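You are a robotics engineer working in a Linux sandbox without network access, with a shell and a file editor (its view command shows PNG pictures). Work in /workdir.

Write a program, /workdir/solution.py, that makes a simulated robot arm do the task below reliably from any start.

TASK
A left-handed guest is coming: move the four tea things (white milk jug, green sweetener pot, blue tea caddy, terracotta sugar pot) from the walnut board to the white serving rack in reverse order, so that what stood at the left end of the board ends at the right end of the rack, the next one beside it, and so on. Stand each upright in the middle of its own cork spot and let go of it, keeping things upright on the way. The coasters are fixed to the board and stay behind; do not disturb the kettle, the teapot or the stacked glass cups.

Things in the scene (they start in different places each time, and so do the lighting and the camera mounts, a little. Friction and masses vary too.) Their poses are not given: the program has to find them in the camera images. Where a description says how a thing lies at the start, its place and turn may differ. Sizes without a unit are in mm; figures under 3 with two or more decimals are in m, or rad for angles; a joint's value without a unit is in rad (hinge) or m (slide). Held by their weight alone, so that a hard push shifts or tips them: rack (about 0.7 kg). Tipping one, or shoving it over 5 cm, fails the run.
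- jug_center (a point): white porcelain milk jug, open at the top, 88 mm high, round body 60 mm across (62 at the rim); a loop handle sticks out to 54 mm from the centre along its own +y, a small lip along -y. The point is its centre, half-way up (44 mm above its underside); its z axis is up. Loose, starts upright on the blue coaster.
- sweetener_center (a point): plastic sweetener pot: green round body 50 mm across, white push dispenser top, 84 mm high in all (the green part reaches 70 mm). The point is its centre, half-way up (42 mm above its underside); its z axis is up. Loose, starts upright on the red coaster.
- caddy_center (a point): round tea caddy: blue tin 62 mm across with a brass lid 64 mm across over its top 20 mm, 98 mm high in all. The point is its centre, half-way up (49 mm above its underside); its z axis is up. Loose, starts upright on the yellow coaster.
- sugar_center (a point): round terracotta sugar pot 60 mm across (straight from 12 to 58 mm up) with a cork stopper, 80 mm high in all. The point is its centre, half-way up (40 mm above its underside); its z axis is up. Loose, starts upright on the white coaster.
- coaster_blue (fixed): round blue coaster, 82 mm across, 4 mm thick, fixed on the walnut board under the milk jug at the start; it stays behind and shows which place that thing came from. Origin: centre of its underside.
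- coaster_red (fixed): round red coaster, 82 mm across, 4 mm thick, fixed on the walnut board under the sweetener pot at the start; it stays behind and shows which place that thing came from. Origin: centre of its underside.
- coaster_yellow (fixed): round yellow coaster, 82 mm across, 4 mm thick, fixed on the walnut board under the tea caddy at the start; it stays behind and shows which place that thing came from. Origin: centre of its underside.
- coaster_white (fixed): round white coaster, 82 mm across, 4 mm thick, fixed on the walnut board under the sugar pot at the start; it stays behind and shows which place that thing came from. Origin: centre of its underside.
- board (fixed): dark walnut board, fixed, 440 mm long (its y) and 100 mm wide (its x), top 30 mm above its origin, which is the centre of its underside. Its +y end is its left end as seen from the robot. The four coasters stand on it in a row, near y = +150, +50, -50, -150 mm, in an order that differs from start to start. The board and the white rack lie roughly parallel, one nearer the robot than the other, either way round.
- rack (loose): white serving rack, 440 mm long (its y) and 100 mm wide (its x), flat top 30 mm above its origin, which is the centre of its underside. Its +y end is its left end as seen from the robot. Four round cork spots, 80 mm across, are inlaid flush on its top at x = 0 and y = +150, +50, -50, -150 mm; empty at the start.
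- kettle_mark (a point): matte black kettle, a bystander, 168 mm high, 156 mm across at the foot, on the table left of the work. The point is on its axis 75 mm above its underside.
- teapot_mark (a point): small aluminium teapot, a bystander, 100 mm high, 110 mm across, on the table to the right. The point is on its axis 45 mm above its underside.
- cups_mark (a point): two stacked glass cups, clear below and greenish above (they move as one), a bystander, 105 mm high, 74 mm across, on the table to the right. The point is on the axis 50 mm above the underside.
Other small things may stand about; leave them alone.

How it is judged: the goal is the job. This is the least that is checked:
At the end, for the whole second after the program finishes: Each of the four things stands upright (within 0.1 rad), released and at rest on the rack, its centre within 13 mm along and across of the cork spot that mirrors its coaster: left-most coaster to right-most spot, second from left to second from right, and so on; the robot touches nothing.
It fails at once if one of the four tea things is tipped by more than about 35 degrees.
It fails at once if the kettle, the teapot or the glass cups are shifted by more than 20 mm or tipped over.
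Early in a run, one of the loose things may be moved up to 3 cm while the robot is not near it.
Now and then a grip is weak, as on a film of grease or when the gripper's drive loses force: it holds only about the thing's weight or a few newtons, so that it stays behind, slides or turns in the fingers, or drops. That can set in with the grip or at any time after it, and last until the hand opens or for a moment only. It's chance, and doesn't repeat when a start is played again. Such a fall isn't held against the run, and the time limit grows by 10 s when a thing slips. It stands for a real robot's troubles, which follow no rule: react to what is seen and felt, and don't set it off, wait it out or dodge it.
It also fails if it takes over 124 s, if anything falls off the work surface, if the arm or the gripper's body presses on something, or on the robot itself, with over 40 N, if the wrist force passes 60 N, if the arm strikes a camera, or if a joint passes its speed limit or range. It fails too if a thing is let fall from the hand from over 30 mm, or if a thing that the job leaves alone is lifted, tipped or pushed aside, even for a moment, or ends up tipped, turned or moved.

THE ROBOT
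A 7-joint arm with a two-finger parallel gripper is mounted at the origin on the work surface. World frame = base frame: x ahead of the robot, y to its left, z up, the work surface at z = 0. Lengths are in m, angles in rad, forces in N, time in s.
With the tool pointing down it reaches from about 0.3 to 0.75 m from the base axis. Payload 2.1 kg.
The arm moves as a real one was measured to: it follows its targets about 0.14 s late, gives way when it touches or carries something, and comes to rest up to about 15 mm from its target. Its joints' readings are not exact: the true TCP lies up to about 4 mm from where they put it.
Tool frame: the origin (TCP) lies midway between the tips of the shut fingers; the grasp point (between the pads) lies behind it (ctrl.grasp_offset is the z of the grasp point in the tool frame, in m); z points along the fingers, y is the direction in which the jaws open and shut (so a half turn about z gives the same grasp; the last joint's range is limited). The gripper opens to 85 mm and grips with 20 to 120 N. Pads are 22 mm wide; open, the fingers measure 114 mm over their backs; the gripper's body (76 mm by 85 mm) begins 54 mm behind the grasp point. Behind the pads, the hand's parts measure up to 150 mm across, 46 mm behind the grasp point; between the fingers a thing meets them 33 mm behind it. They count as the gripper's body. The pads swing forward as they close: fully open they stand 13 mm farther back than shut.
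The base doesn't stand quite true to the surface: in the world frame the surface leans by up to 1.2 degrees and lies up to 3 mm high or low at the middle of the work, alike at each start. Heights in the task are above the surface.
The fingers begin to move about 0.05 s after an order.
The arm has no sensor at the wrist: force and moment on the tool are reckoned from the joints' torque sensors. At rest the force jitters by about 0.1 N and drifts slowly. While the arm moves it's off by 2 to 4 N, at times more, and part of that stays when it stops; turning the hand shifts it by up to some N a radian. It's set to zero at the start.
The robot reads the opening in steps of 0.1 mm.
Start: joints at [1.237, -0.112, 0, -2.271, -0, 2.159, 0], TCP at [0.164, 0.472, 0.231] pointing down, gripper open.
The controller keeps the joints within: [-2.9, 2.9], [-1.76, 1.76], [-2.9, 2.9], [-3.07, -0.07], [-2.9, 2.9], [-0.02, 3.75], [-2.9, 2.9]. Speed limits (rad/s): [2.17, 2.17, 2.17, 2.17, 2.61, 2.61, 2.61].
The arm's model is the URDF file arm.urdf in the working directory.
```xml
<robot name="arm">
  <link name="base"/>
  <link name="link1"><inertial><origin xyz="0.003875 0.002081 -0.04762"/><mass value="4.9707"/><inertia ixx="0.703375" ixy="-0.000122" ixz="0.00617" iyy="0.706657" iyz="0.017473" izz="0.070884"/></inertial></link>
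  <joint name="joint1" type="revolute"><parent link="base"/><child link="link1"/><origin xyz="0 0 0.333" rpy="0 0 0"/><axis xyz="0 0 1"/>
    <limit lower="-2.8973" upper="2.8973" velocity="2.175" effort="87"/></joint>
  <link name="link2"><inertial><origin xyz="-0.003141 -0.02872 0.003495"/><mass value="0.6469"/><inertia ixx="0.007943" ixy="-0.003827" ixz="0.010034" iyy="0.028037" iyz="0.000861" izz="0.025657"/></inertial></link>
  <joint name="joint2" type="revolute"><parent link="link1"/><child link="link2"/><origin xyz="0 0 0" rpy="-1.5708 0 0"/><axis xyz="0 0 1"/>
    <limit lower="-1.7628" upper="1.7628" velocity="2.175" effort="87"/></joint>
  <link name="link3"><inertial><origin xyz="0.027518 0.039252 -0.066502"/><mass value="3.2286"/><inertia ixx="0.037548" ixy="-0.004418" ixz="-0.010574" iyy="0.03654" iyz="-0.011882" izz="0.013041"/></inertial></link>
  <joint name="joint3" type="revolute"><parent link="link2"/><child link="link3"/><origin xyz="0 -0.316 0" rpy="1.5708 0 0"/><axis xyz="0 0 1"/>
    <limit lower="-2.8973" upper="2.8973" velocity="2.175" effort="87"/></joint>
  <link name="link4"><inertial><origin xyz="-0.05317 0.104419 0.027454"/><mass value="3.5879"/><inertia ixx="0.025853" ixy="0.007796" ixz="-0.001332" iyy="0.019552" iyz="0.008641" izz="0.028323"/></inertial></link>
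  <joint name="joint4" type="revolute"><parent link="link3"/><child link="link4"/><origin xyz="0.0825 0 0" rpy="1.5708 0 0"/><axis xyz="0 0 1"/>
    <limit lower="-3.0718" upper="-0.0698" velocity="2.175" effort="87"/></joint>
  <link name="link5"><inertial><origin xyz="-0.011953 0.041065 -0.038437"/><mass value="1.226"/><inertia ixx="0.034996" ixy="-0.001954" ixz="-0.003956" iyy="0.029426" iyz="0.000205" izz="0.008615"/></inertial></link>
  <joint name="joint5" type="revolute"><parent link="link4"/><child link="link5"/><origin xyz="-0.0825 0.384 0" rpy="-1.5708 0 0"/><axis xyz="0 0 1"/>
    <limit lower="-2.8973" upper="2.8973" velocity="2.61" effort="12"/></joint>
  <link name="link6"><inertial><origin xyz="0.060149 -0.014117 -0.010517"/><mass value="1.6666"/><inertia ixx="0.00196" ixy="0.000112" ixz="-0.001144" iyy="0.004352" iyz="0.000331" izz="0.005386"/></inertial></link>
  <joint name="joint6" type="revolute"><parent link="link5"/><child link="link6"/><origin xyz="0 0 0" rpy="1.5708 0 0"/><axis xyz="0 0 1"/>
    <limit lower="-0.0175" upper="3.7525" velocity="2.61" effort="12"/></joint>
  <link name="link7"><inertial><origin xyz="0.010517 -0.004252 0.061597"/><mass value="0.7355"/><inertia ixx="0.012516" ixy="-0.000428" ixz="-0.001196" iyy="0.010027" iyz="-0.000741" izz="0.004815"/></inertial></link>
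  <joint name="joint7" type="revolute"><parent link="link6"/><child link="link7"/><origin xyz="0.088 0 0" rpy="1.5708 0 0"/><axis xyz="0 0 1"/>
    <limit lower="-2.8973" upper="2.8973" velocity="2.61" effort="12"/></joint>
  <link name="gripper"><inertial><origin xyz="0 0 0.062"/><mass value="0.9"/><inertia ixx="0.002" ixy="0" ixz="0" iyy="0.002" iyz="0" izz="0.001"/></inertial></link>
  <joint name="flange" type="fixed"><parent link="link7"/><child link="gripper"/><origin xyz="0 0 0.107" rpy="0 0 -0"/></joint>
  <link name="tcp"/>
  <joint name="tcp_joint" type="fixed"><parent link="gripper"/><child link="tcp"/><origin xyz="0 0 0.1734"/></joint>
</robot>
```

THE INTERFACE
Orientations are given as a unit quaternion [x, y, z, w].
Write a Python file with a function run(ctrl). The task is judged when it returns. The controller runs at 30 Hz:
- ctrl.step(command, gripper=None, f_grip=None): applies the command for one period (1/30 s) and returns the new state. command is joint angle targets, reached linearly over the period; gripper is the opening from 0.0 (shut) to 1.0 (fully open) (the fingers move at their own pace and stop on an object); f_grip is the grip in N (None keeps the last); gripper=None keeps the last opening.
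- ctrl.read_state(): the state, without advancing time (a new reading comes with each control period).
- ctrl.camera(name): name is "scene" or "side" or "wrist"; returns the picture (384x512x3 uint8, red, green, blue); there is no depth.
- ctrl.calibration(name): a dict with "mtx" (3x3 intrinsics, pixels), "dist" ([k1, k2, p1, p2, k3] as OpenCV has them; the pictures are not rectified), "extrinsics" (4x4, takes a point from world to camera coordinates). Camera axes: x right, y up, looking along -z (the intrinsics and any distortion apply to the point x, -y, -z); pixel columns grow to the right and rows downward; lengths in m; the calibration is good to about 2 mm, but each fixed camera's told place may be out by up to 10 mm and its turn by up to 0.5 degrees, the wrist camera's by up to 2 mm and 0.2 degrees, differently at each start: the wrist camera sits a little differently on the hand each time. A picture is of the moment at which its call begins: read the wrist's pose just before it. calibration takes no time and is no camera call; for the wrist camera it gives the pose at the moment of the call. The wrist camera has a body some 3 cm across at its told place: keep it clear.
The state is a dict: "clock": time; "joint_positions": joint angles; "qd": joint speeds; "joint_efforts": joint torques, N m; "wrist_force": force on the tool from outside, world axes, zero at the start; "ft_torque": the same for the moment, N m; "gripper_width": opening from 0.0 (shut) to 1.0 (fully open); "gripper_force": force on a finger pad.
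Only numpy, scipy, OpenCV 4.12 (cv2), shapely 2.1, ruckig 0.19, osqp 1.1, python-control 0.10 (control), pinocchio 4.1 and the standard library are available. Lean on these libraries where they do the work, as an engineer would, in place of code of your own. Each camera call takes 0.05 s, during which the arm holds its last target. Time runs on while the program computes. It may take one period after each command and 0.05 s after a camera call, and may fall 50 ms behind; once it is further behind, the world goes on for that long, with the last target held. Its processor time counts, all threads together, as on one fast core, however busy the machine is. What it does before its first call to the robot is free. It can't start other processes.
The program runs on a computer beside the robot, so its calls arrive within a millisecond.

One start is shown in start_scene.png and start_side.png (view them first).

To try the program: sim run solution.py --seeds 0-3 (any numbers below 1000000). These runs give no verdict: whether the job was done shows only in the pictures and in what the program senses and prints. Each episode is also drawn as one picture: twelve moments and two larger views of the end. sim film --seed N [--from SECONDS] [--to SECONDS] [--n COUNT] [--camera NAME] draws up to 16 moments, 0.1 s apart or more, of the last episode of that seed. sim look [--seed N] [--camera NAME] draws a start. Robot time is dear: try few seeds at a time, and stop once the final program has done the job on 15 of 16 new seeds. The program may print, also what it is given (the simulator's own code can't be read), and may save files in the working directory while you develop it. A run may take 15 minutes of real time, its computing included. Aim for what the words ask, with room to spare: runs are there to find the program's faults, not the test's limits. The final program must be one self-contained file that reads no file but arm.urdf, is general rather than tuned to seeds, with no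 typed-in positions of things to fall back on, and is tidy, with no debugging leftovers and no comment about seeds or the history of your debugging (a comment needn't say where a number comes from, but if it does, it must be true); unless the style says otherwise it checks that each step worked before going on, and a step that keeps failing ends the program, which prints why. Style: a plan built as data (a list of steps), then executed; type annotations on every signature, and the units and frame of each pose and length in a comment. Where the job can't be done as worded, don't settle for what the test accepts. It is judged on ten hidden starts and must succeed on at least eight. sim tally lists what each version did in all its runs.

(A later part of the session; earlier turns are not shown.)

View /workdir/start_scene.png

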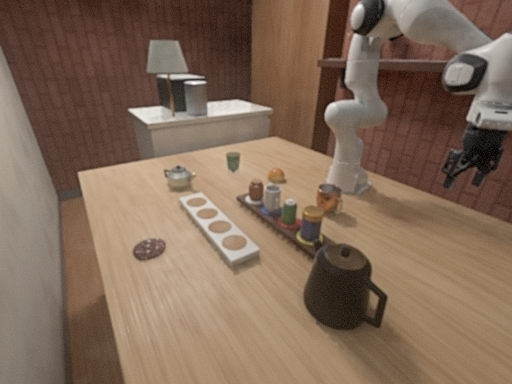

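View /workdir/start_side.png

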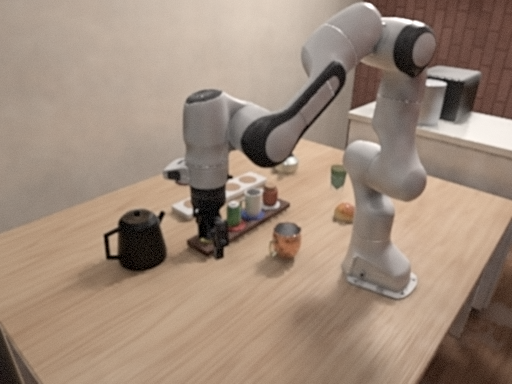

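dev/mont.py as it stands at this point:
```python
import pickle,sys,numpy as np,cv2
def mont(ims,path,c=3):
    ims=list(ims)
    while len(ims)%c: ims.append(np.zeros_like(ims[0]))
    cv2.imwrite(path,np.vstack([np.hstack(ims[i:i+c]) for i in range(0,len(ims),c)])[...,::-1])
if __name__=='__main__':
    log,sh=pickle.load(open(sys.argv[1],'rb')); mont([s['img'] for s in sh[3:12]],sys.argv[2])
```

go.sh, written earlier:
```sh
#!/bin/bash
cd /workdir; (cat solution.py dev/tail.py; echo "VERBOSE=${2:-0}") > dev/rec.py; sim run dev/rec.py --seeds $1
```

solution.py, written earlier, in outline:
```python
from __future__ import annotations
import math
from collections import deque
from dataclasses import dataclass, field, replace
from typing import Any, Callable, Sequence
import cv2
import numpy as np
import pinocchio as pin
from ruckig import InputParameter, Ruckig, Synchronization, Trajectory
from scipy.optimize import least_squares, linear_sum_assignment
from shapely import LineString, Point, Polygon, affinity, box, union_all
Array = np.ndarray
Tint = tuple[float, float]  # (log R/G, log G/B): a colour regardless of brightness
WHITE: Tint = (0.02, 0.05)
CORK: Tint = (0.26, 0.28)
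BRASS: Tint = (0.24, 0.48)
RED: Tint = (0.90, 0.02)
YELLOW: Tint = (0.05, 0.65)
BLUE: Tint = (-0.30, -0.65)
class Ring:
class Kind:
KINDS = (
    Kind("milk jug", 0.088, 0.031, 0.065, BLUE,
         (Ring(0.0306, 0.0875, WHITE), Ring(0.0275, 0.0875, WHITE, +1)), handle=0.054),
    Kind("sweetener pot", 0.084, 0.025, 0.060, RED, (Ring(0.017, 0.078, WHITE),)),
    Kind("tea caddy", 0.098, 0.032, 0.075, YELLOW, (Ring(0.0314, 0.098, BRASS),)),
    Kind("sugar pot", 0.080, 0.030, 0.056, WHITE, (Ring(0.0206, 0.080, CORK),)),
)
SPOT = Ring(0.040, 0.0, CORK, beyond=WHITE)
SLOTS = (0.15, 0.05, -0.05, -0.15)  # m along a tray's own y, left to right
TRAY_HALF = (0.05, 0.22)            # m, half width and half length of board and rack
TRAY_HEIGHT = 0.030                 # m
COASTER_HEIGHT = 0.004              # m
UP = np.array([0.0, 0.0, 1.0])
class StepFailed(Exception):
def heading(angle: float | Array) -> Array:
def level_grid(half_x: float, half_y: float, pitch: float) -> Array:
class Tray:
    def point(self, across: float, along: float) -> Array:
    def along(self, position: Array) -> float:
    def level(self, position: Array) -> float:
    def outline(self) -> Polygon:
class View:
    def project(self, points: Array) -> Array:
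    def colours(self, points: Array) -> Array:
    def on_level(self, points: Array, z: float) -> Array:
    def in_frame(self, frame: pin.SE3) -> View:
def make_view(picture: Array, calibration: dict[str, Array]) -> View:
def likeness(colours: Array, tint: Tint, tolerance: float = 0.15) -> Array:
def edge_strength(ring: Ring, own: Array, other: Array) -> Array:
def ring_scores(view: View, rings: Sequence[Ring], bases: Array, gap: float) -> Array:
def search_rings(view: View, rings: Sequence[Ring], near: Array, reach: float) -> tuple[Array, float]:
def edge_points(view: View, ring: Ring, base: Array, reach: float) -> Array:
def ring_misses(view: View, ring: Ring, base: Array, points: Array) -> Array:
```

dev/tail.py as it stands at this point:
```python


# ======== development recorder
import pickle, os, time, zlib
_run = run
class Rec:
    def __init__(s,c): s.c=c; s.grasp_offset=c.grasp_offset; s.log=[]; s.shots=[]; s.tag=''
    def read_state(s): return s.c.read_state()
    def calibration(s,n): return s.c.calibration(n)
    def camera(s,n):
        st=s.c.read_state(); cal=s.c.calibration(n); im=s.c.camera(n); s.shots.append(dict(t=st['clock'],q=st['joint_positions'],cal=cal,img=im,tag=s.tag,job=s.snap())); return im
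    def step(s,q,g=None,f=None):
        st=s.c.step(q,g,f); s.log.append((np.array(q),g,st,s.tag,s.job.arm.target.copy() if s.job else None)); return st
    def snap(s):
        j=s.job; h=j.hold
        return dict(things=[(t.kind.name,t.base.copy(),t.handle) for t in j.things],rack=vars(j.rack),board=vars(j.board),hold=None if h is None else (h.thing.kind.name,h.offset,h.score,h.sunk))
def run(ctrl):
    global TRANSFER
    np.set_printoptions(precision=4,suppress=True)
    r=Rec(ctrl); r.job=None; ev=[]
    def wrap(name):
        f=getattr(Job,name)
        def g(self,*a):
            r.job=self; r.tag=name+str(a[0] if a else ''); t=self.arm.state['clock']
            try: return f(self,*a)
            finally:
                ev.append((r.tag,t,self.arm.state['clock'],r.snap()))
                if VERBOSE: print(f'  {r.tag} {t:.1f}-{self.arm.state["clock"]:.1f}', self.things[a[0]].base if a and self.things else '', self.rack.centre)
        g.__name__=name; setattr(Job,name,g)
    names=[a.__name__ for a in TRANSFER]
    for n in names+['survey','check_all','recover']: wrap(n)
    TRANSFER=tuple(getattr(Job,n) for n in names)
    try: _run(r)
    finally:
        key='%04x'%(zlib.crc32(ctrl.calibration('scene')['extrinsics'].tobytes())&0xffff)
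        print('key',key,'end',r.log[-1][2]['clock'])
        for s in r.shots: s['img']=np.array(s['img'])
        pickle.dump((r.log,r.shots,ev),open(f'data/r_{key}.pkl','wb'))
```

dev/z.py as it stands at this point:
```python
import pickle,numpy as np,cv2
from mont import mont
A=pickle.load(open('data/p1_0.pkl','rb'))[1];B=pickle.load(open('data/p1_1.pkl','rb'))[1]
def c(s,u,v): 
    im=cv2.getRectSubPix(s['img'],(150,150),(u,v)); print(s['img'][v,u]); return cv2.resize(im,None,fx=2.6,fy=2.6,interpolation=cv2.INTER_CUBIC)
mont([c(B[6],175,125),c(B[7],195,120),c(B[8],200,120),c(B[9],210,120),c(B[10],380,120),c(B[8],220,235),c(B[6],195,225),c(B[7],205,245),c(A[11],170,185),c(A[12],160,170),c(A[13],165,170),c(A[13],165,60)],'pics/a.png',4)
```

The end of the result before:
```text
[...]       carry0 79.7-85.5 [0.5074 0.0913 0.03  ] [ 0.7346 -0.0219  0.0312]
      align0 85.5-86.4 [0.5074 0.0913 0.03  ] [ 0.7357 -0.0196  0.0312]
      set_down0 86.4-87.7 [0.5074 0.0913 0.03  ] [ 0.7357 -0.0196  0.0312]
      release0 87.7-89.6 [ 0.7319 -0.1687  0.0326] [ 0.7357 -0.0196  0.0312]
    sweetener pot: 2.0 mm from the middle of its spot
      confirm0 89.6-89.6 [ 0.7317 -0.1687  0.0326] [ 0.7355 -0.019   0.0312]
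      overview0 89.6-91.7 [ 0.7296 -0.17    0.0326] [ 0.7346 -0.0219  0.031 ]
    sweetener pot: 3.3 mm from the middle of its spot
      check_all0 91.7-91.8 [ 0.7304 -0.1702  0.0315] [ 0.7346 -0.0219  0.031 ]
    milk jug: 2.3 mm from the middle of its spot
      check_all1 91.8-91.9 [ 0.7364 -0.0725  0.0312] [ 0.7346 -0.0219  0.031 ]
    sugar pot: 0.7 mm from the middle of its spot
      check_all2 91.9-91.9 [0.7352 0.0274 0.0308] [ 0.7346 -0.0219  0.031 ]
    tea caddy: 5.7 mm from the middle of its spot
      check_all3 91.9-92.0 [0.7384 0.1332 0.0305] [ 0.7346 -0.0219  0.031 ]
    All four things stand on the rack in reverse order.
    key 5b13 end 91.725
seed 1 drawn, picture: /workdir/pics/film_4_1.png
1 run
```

```bash
cd /workdir; ls -la data; rm data/r_*; sed -i "s/for s in r.shots: s\['img'\]=np.array(s\['img'\])/for s in r.shots: s['img']=cv2.imencode('.jpg',s['img'][...,::-1],[1,95 if s['job']['hold'] is None else 90])[1]/" dev/tail.py; dev/go.sh 1-2 0
```

View /workdir/pics/film_4_1.png

```text
total 82392
drwxr-xr-x 2 agent agent     4096 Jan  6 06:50 .
drwxr-xr-x 7 agent agent     4096 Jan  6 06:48 ..
-rw-r--r-- 1 agent agent  8625567 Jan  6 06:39 p1_0.pkl
-rw-r--r-- 1 agent agent  8625567 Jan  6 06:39 p1_1.pkl
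-rw-r--r-- 1 agent agent 67108864 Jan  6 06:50 r_5b13.pkl
seed 1: ran (81.53 s, 0.72 s of it while the program computed)
  peaks (forces smoothed over 0.04 s; joint_speed as a share of its limit): {'wrist_N': 8.35, 'joint_speed': 0.64}
  printed:
    tea caddy: 6.8 mm from the middle of its spot
    sugar pot: 1.9 mm from the middle of its spot
    milk jug: 2.9 mm from the middle of its spot
    sweetener pot: 2.0 mm from the middle of its spot
    sweetener pot: 4.2 mm from the middle of its spot
    milk jug: 0.9 mm from the middle of its spot
    sugar pot: 0.6 mm from the middle of its spot
    tea caddy: 5.8 mm from the middle of its spot
    All four things stand on the rack in reverse order.
    key 5b13 end 79.6417
seed 2: ran (82.62 s, 0.7 s of it while the program computed)
  peaks (forces smoothed over 0.04 s; joint_speed as a share of its limit): {'wrist_N': 11.98, 'joint_speed': 0.64}
  printed:
    sweetener pot: 2.2 mm from the middle of its spot
    sugar pot: 2.6 mm from the middle of its spot
    milk jug: 2.9 mm from the middle of its spot
    tea caddy: 2.7 mm from the middle of its spot
    tea caddy: 2.9 mm from the middle of its spot
    milk jug: 3.8 mm from the middle of its spot
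    sugar pot: 2.4 mm from the middle of its spot
    sweetener pot: 2.4 mm from the middle of its spot
    All four things stand on the rack in reverse order.
    key de1e end 80.7333
seed 1 drawn, picture: /workdir/pics/film_6_1.png
seed 2 drawn, picture: /workdir/pics/film_6_2.png
2 run
```

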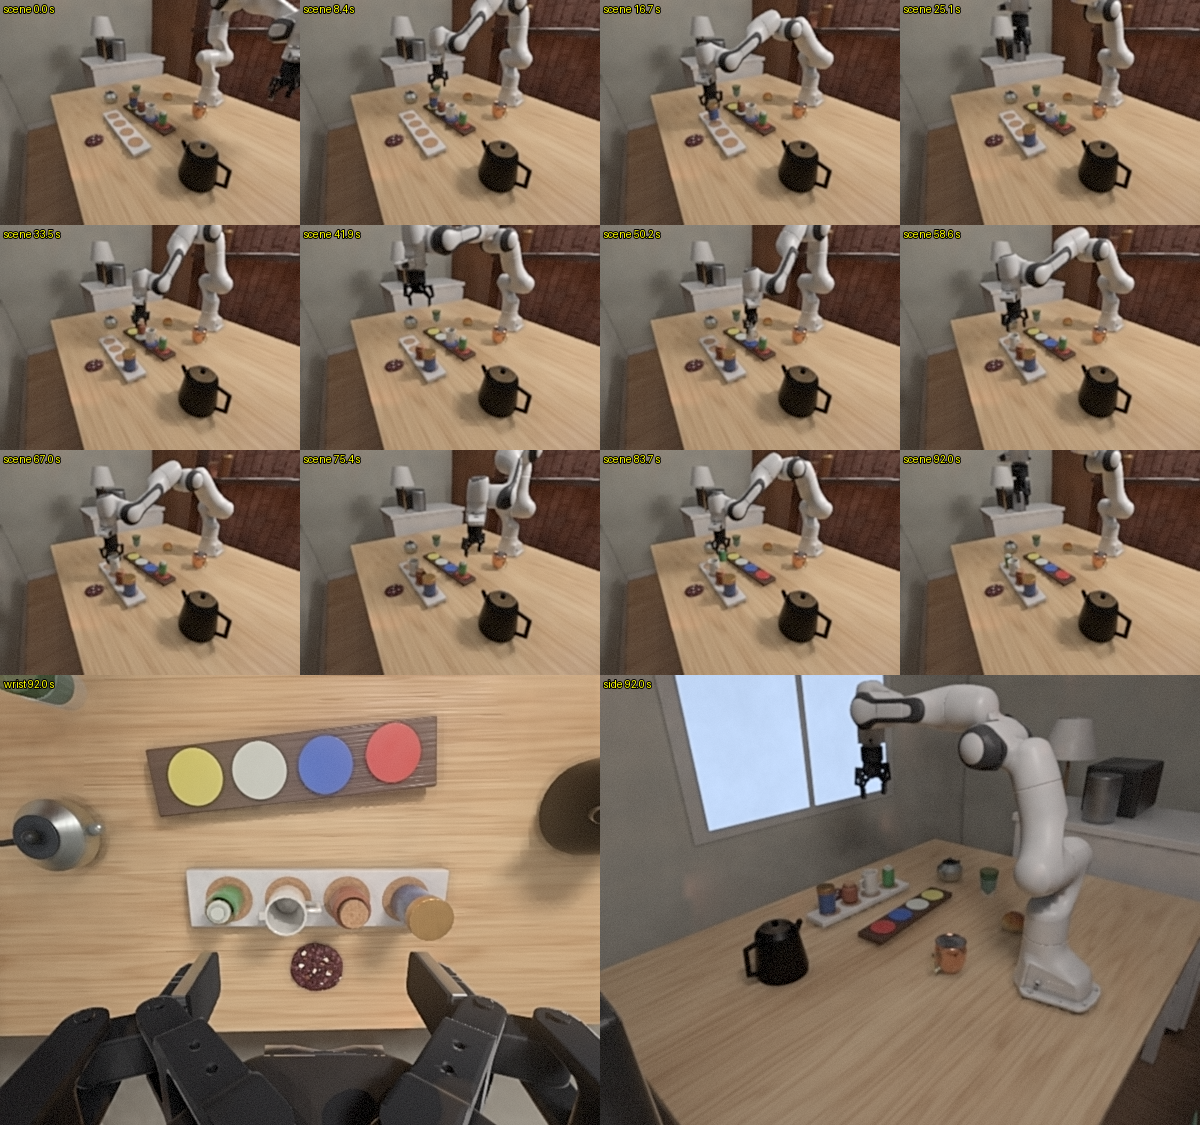

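```bash
cd /workdir; cat > dev/an.py <<'E'
import pickle,sys,numpy as np,matplotlib.pyplot as plt,cv2,pinocchio as pin
sys.path.insert(0,'.'); sys.dont_write_bytecode=True
import solution as S
from mont import mont
np.set_printoptions(precision=4,suppress=True,linewidth=200)
m=pin.buildModelFromUrdf('arm.urdf'); d=m.createData(); F=m.getFrameId('tcp')
def hand(q):
    pin.framesForwardKinematics(m,d,np.array(q)); t=d.oMf[F]; return pin.SE3(t.rotation@np.diag([1,-1,-1.]),t.translation.copy())
def load(k):
    log,sh,ev=pickle.load(open(f'data/r_{k}.pkl','rb'))
    for s in sh: s['img']=cv2.imdecode(s['img'],1)[...,::-1].copy()
    return log,sh,ev
def draw(s):
    v=S.make_view(s['img'],s['cal']); im=v.picture.astype(np.uint8); j=s['job']; K={k.name:k for k in S.KINDS}
    def ring(b,r,c):
        for p in v.project(b+r.height*S.UP+r.radius*S.heading(np.linspace(0,6.28,30))):
            if abs(p).max()<1000: cv2.circle(im,tuple(np.round(p).astype(int)),1,c,-1)
    for n,b,h in j['things']:
        if j['hold'] and j['hold'][0]==n: b=hand(s['q']).act(j['hold'][1])
        ring(b,K[n].rings[0],(0,255,0))
        if h is not None and not j['hold']: cv2.line(im,*[tuple(v.project(b+.075*S.UP+r*S.heading(h)).astype(int)) for r in (0,.054)],(255,0,255),1)
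    R=S.Tray(**j['rack'])
    for y in S.SLOTS: ring(R.point(0,y),S.SPOT,(0,0,255))
    cv2.putText(im,f"{s['tag']} {s['t']:.2f}",(5,18),0,.6,(255,255,0),2); return im
def plot(k,t0,t1):
    log,sh,ev=load(k); log=[l for l in log if t0<l[2]['clock']<t1 and l[4] is not None]
    t=np.array([l[2]['clock'] for l in log]); H=[hand(l[2]['joint_positions']) for l in log]; P=np.array([h.translation for h in H]); T=np.array([l[4] for l in log])
    fig,a=plt.subplots(6,1,figsize=(16,13),sharex=True)
    a[0].plot(t,1e3*(P-np.stack([np.interp(t-.15,t,T[:,i]) for i in range(3)],1)));a[0].set_ylim(-12,12)
    a[1].plot(t,P[:,2],t,T[:,2]);a[1].set_ylim(.05,.18);a[2].plot(t,[h.rotation[:2,2] for h in H]);a[3].plot(t,[l[2]['wrist_force'] for l in log])
    a[4].plot(t,[l[2]['gripper_width']*85 for l in log],t,[l[2]['gripper_force'] for l in log])
    X=[]
    for s in sh:
        h=s['job']['hold']
        if h and t0<s['t']<t1:
            v=S.make_view(s['img'],s['cal']).in_frame(hand(s['q'])); k={k.name:k for k in S.KINDS}[h[0]]; dr=np.arange(-.015,.04,.001)
            sc=S.ring_scores(v,k.rings,h[1]-dr[:,None]*S.UP,.0008); X.append((s['t'],dr[sc.argmax()]*1e3,sc.max()*10,h[2]*10,sc[abs(dr)<.004].max()*10))
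    X=np.array(X); a[5].plot(X[:,0],X[:,1:],'.')
    for x in a: x.grid()
    for e in ev:
        if t0<e[1]<t1: a[0].text(e[1],8,e[0],rotation=90); [x.axvline(e[1],c='k',lw=.5) for x in a]
    plt.tight_layout();plt.savefig('pics/a.png',dpi=95)
if __name__=='__main__':
    if sys.argv[1]=='plot': plot(sys.argv[2],float(sys.argv[3]),float(sys.argv[4]))
    if sys.argv[1]=='tags':
        log,sh,ev=load(sys.argv[2]); mont([draw(s) for i,s in enumerate(sh) if s['tag'][:-1] in sys.argv[3].split(',') and (s['job']['hold'] is None or sh[i-1]['tag']!=s['tag'])][:12],'pics/b.png',4)
    if sys.argv[1]=='span':
        log,sh,ev=load(sys.argv[2]); mont([draw(s) for s in sh if float(sys.argv[3])<s['t']<float(sys.argv[4])][:12],'pics/b.png',4)
E
python3 dev/an.py plot 5b13 3 42; python3 dev/an.py tags 5b13 lift,align,confirm
```

View /workdir/pics/a.png

View /workdir/pics/b.png

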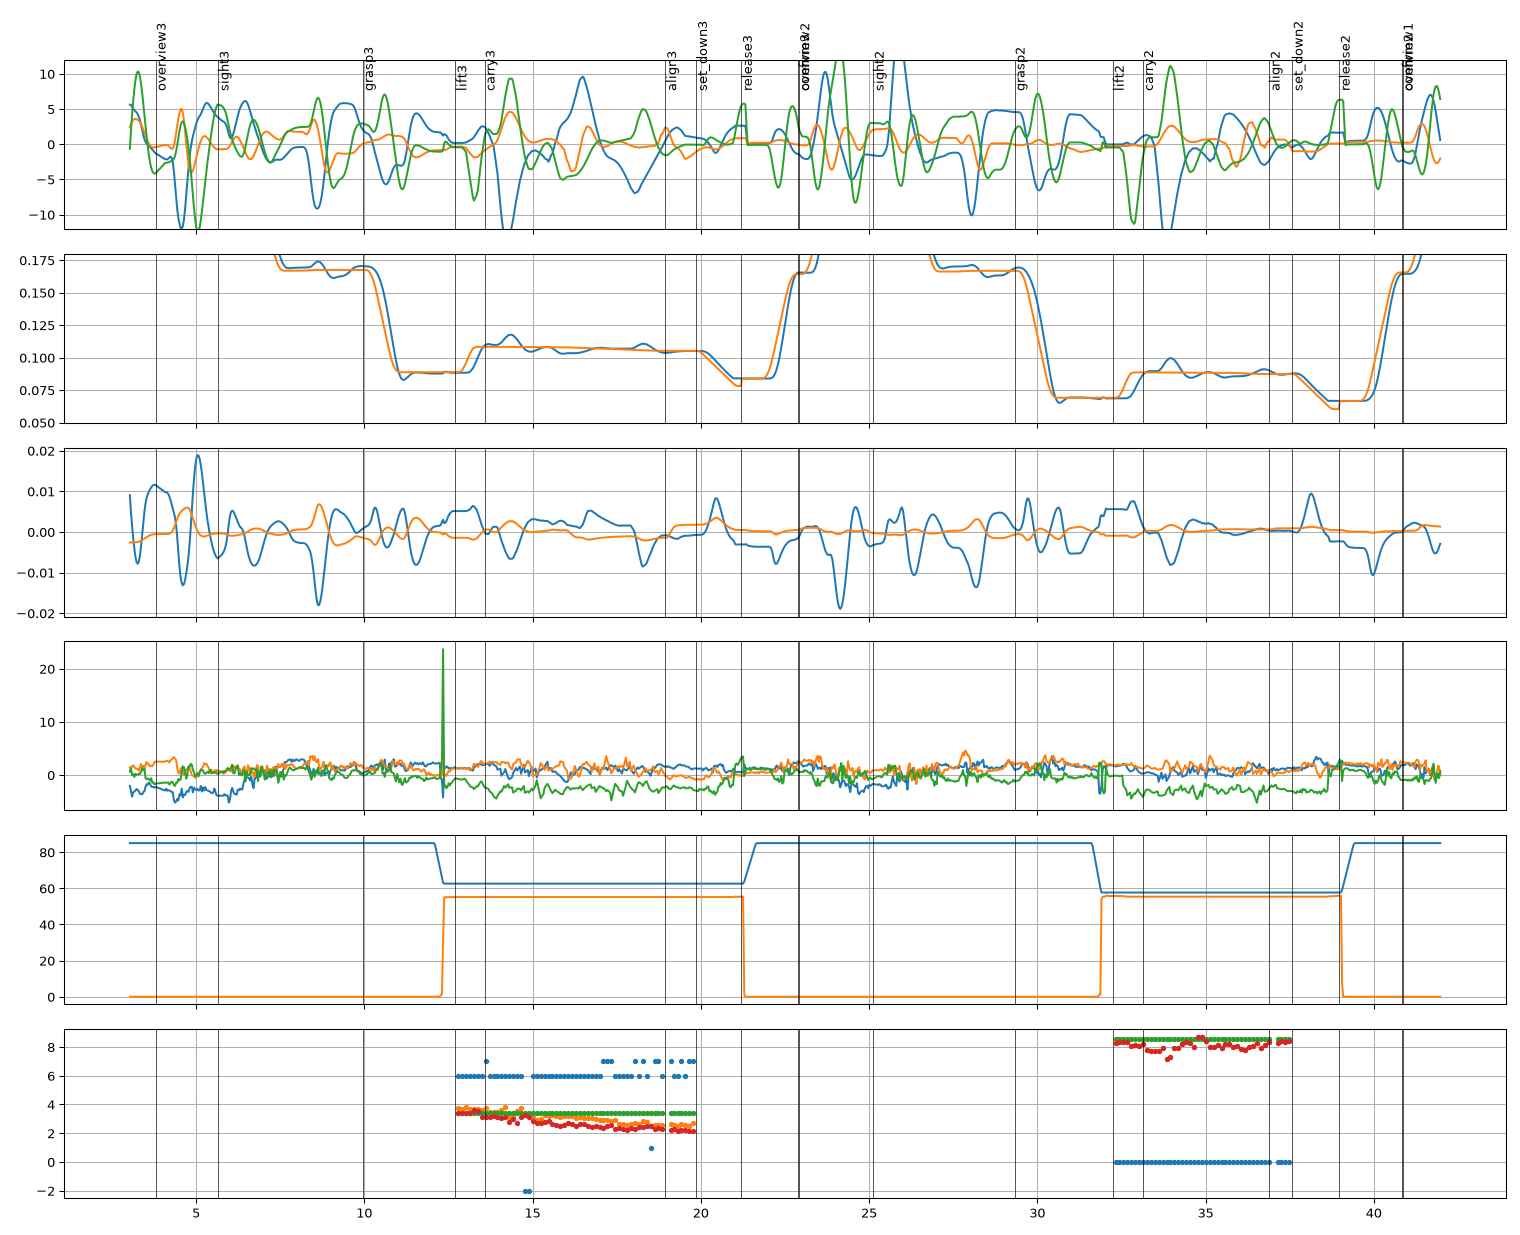

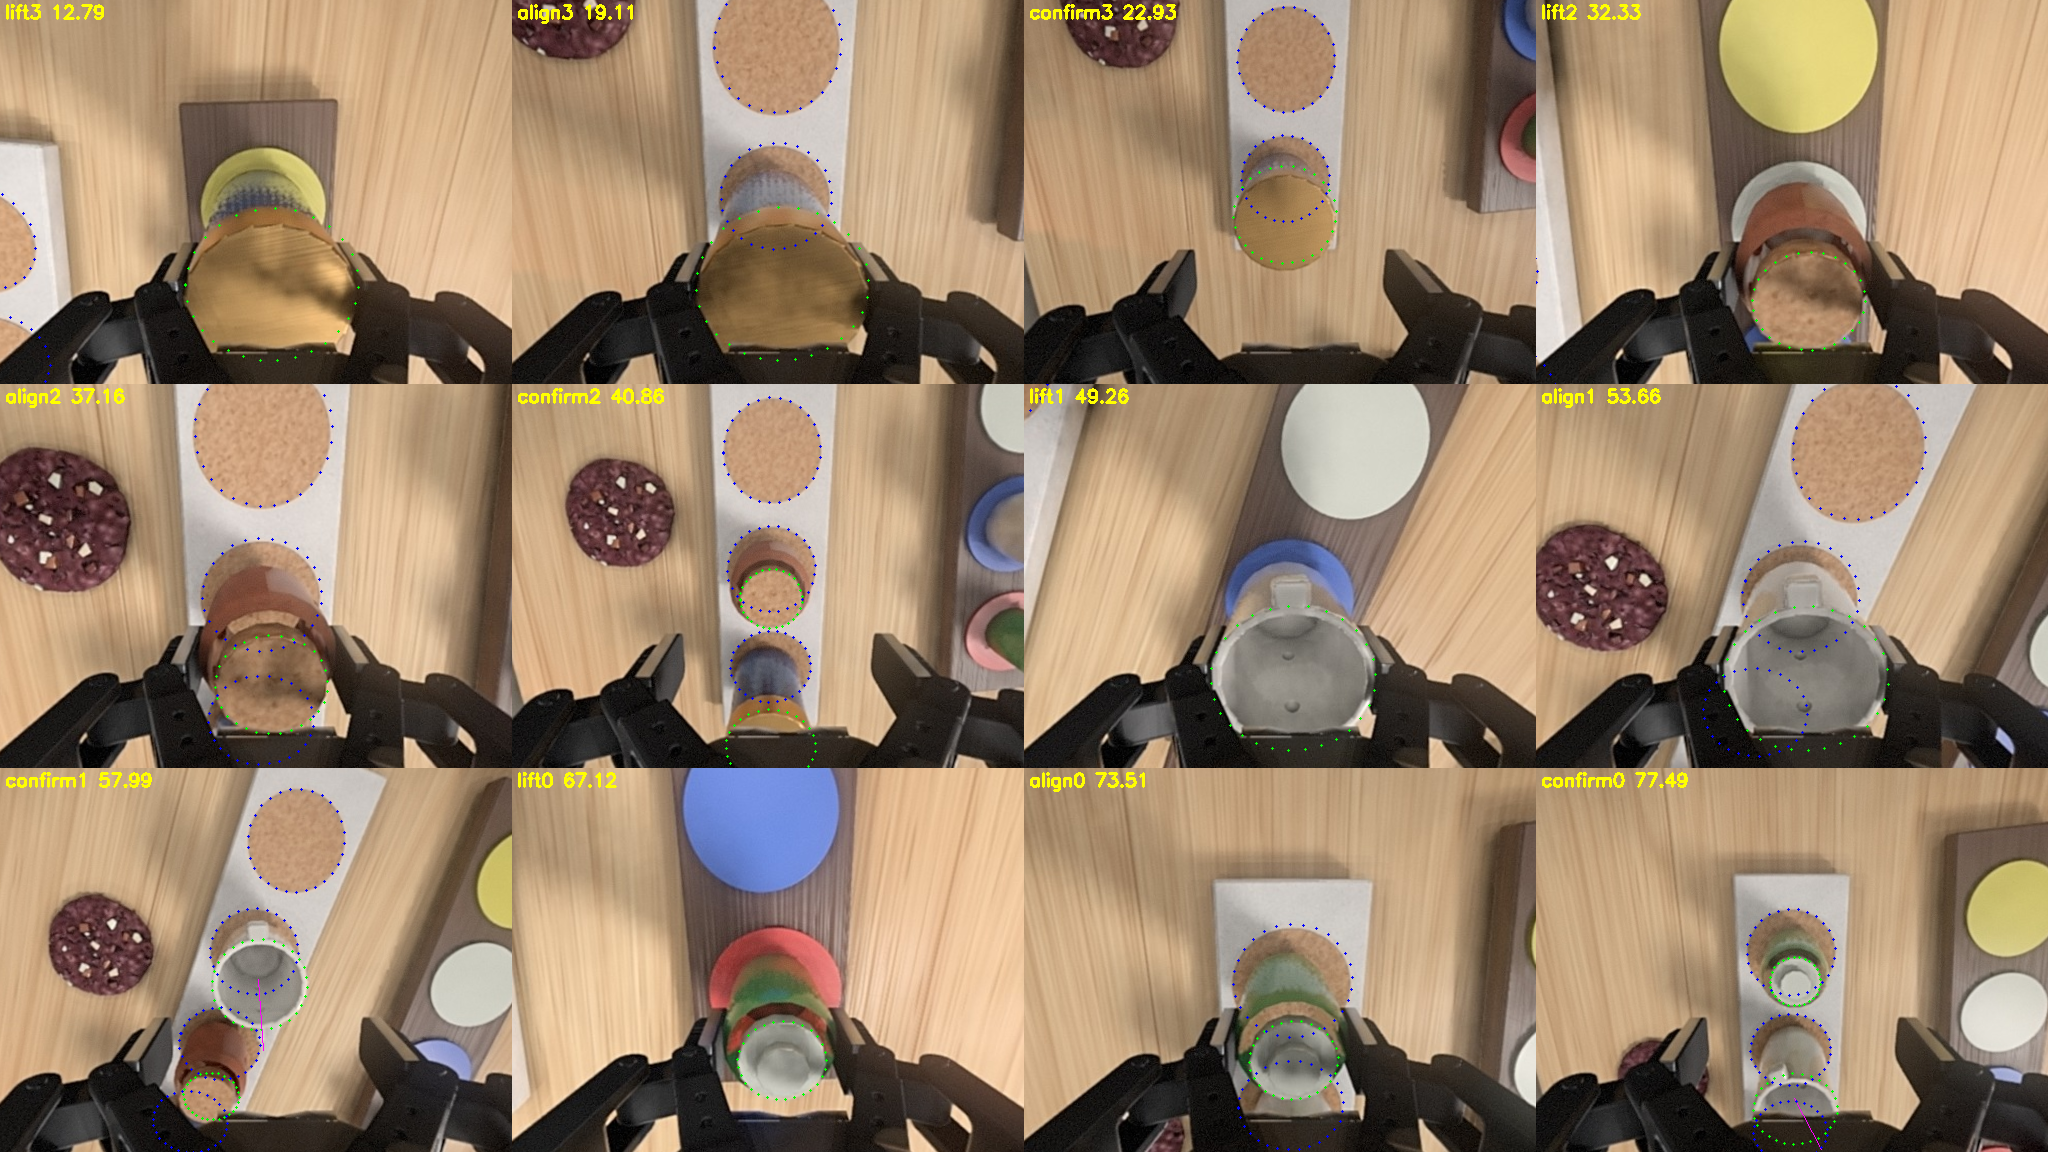

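```bash
cd /workdir; cat > dev/id.py <<'E'
from an import *
rows=[];Y=[]
logs=[pickle.load(open(f'data/r_{k}.pkl','rb'))[0] for k in ('5b13','de1e')]
D=[]
for log in logs:
    t=np.array([l[2]['clock'] for l in log]);C=np.array([l[0] for l in log]);Q=np.array([l[2]['joint_positions'] for l in log]);V=np.array([l[2]['qd'] for l in log]);E=np.array([l[2]['joint_efforts'] for l in log])
    ok=np.array([l[3][:-1] in('survey','overview','sight') for l in log]); ok[1:]&=np.diff(t)<.035; ok[:-1]&=np.diff(t)<.035
    D.append((t,C,Q,V,np.gradient(V,t,axis=0),ok))
from scipy.optimize import least_squares
data=[]
for t,C,Q,V,A,ok in D:
    for i in np.where(ok)[0]:
        if i<3: continue
        J=pin.computeFrameJacobian(m,d,Q[i],F,pin.LOCAL_WORLD_ALIGNED).copy(); J[:3]+=np.cross(J[3:].T,hand(Q[i]).rotation[:,2]*.1734).T
        M=pin.crba(m,d,Q[i]).copy(); M=np.triu(M)+np.triu(M,1).T
        data.append((J[:3].T@J[:3],J[3:].T@J[3:],M@A[i]+pin.nonLinearEffects(m,d,Q[i],V[i])-pin.computeGeneralizedGravity(m,d,Q[i]),C[i]-Q[i],C[i]-C[i-1],V[i],A[i]))
JL,JR,MA,Er,dC,V,A=[np.array(x) for x in zip(*data)]
mv=lambda M,x:np.einsum('nij,nj->ni',M,x)
def res(p):
    kx,kr,dx,dr,dl=p[:5];kq,dq,fc,b,ar=p[5:].reshape(5,7)
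    e=Er-dl*dC
    r=kx*mv(JL,e)+kr*mv(JR,e)+kq*e-dx*mv(JL,V)-dr*mv(JR,V)-dq*V-fc*np.sign(V)-MA-b-ar*A
    return np.r_[(r*(abs(V)>.02)).ravel(),.01*(p-p0)/(abs(p0)+.1)*30]
p0=np.r_[400,15,37,2,.3,40,30,50,25,35,25,10,4,6,5,5,3,2,1,[.5]*7,[0]*7,[.1]*7]
o=least_squares(res,p0);print(o.x[:5]);print(o.x[5:].reshape(5,7));print(res(o.x)[:-40].reshape(-1,7).std(0)); np.save('data/id.npy',o.x)
E
python3 dev/id.py
```

```text
[381.6584  18.0532  35.1462   2.448    0.5398]
[[32.0853 29.6949 36.6919 24.0178 35.     23.8376 12.8912]
 [ 3.9222  6.1081  5.6407  5.3468  3.      2.0502  1.3248]
 [ 1.0743  1.4668  0.3915  0.8715  0.5     0.361   0.4872]
 [-0.3835 -1.4637 -0.0043  0.6222  0.      0.0342  0.0294]
 [ 0.0634  0.2314  0.0123  0.1278  0.1     0.0527  0.0601]]
[0.0996 0.1525 0.0567 0.1022 0.     0.0229 0.0072]
```

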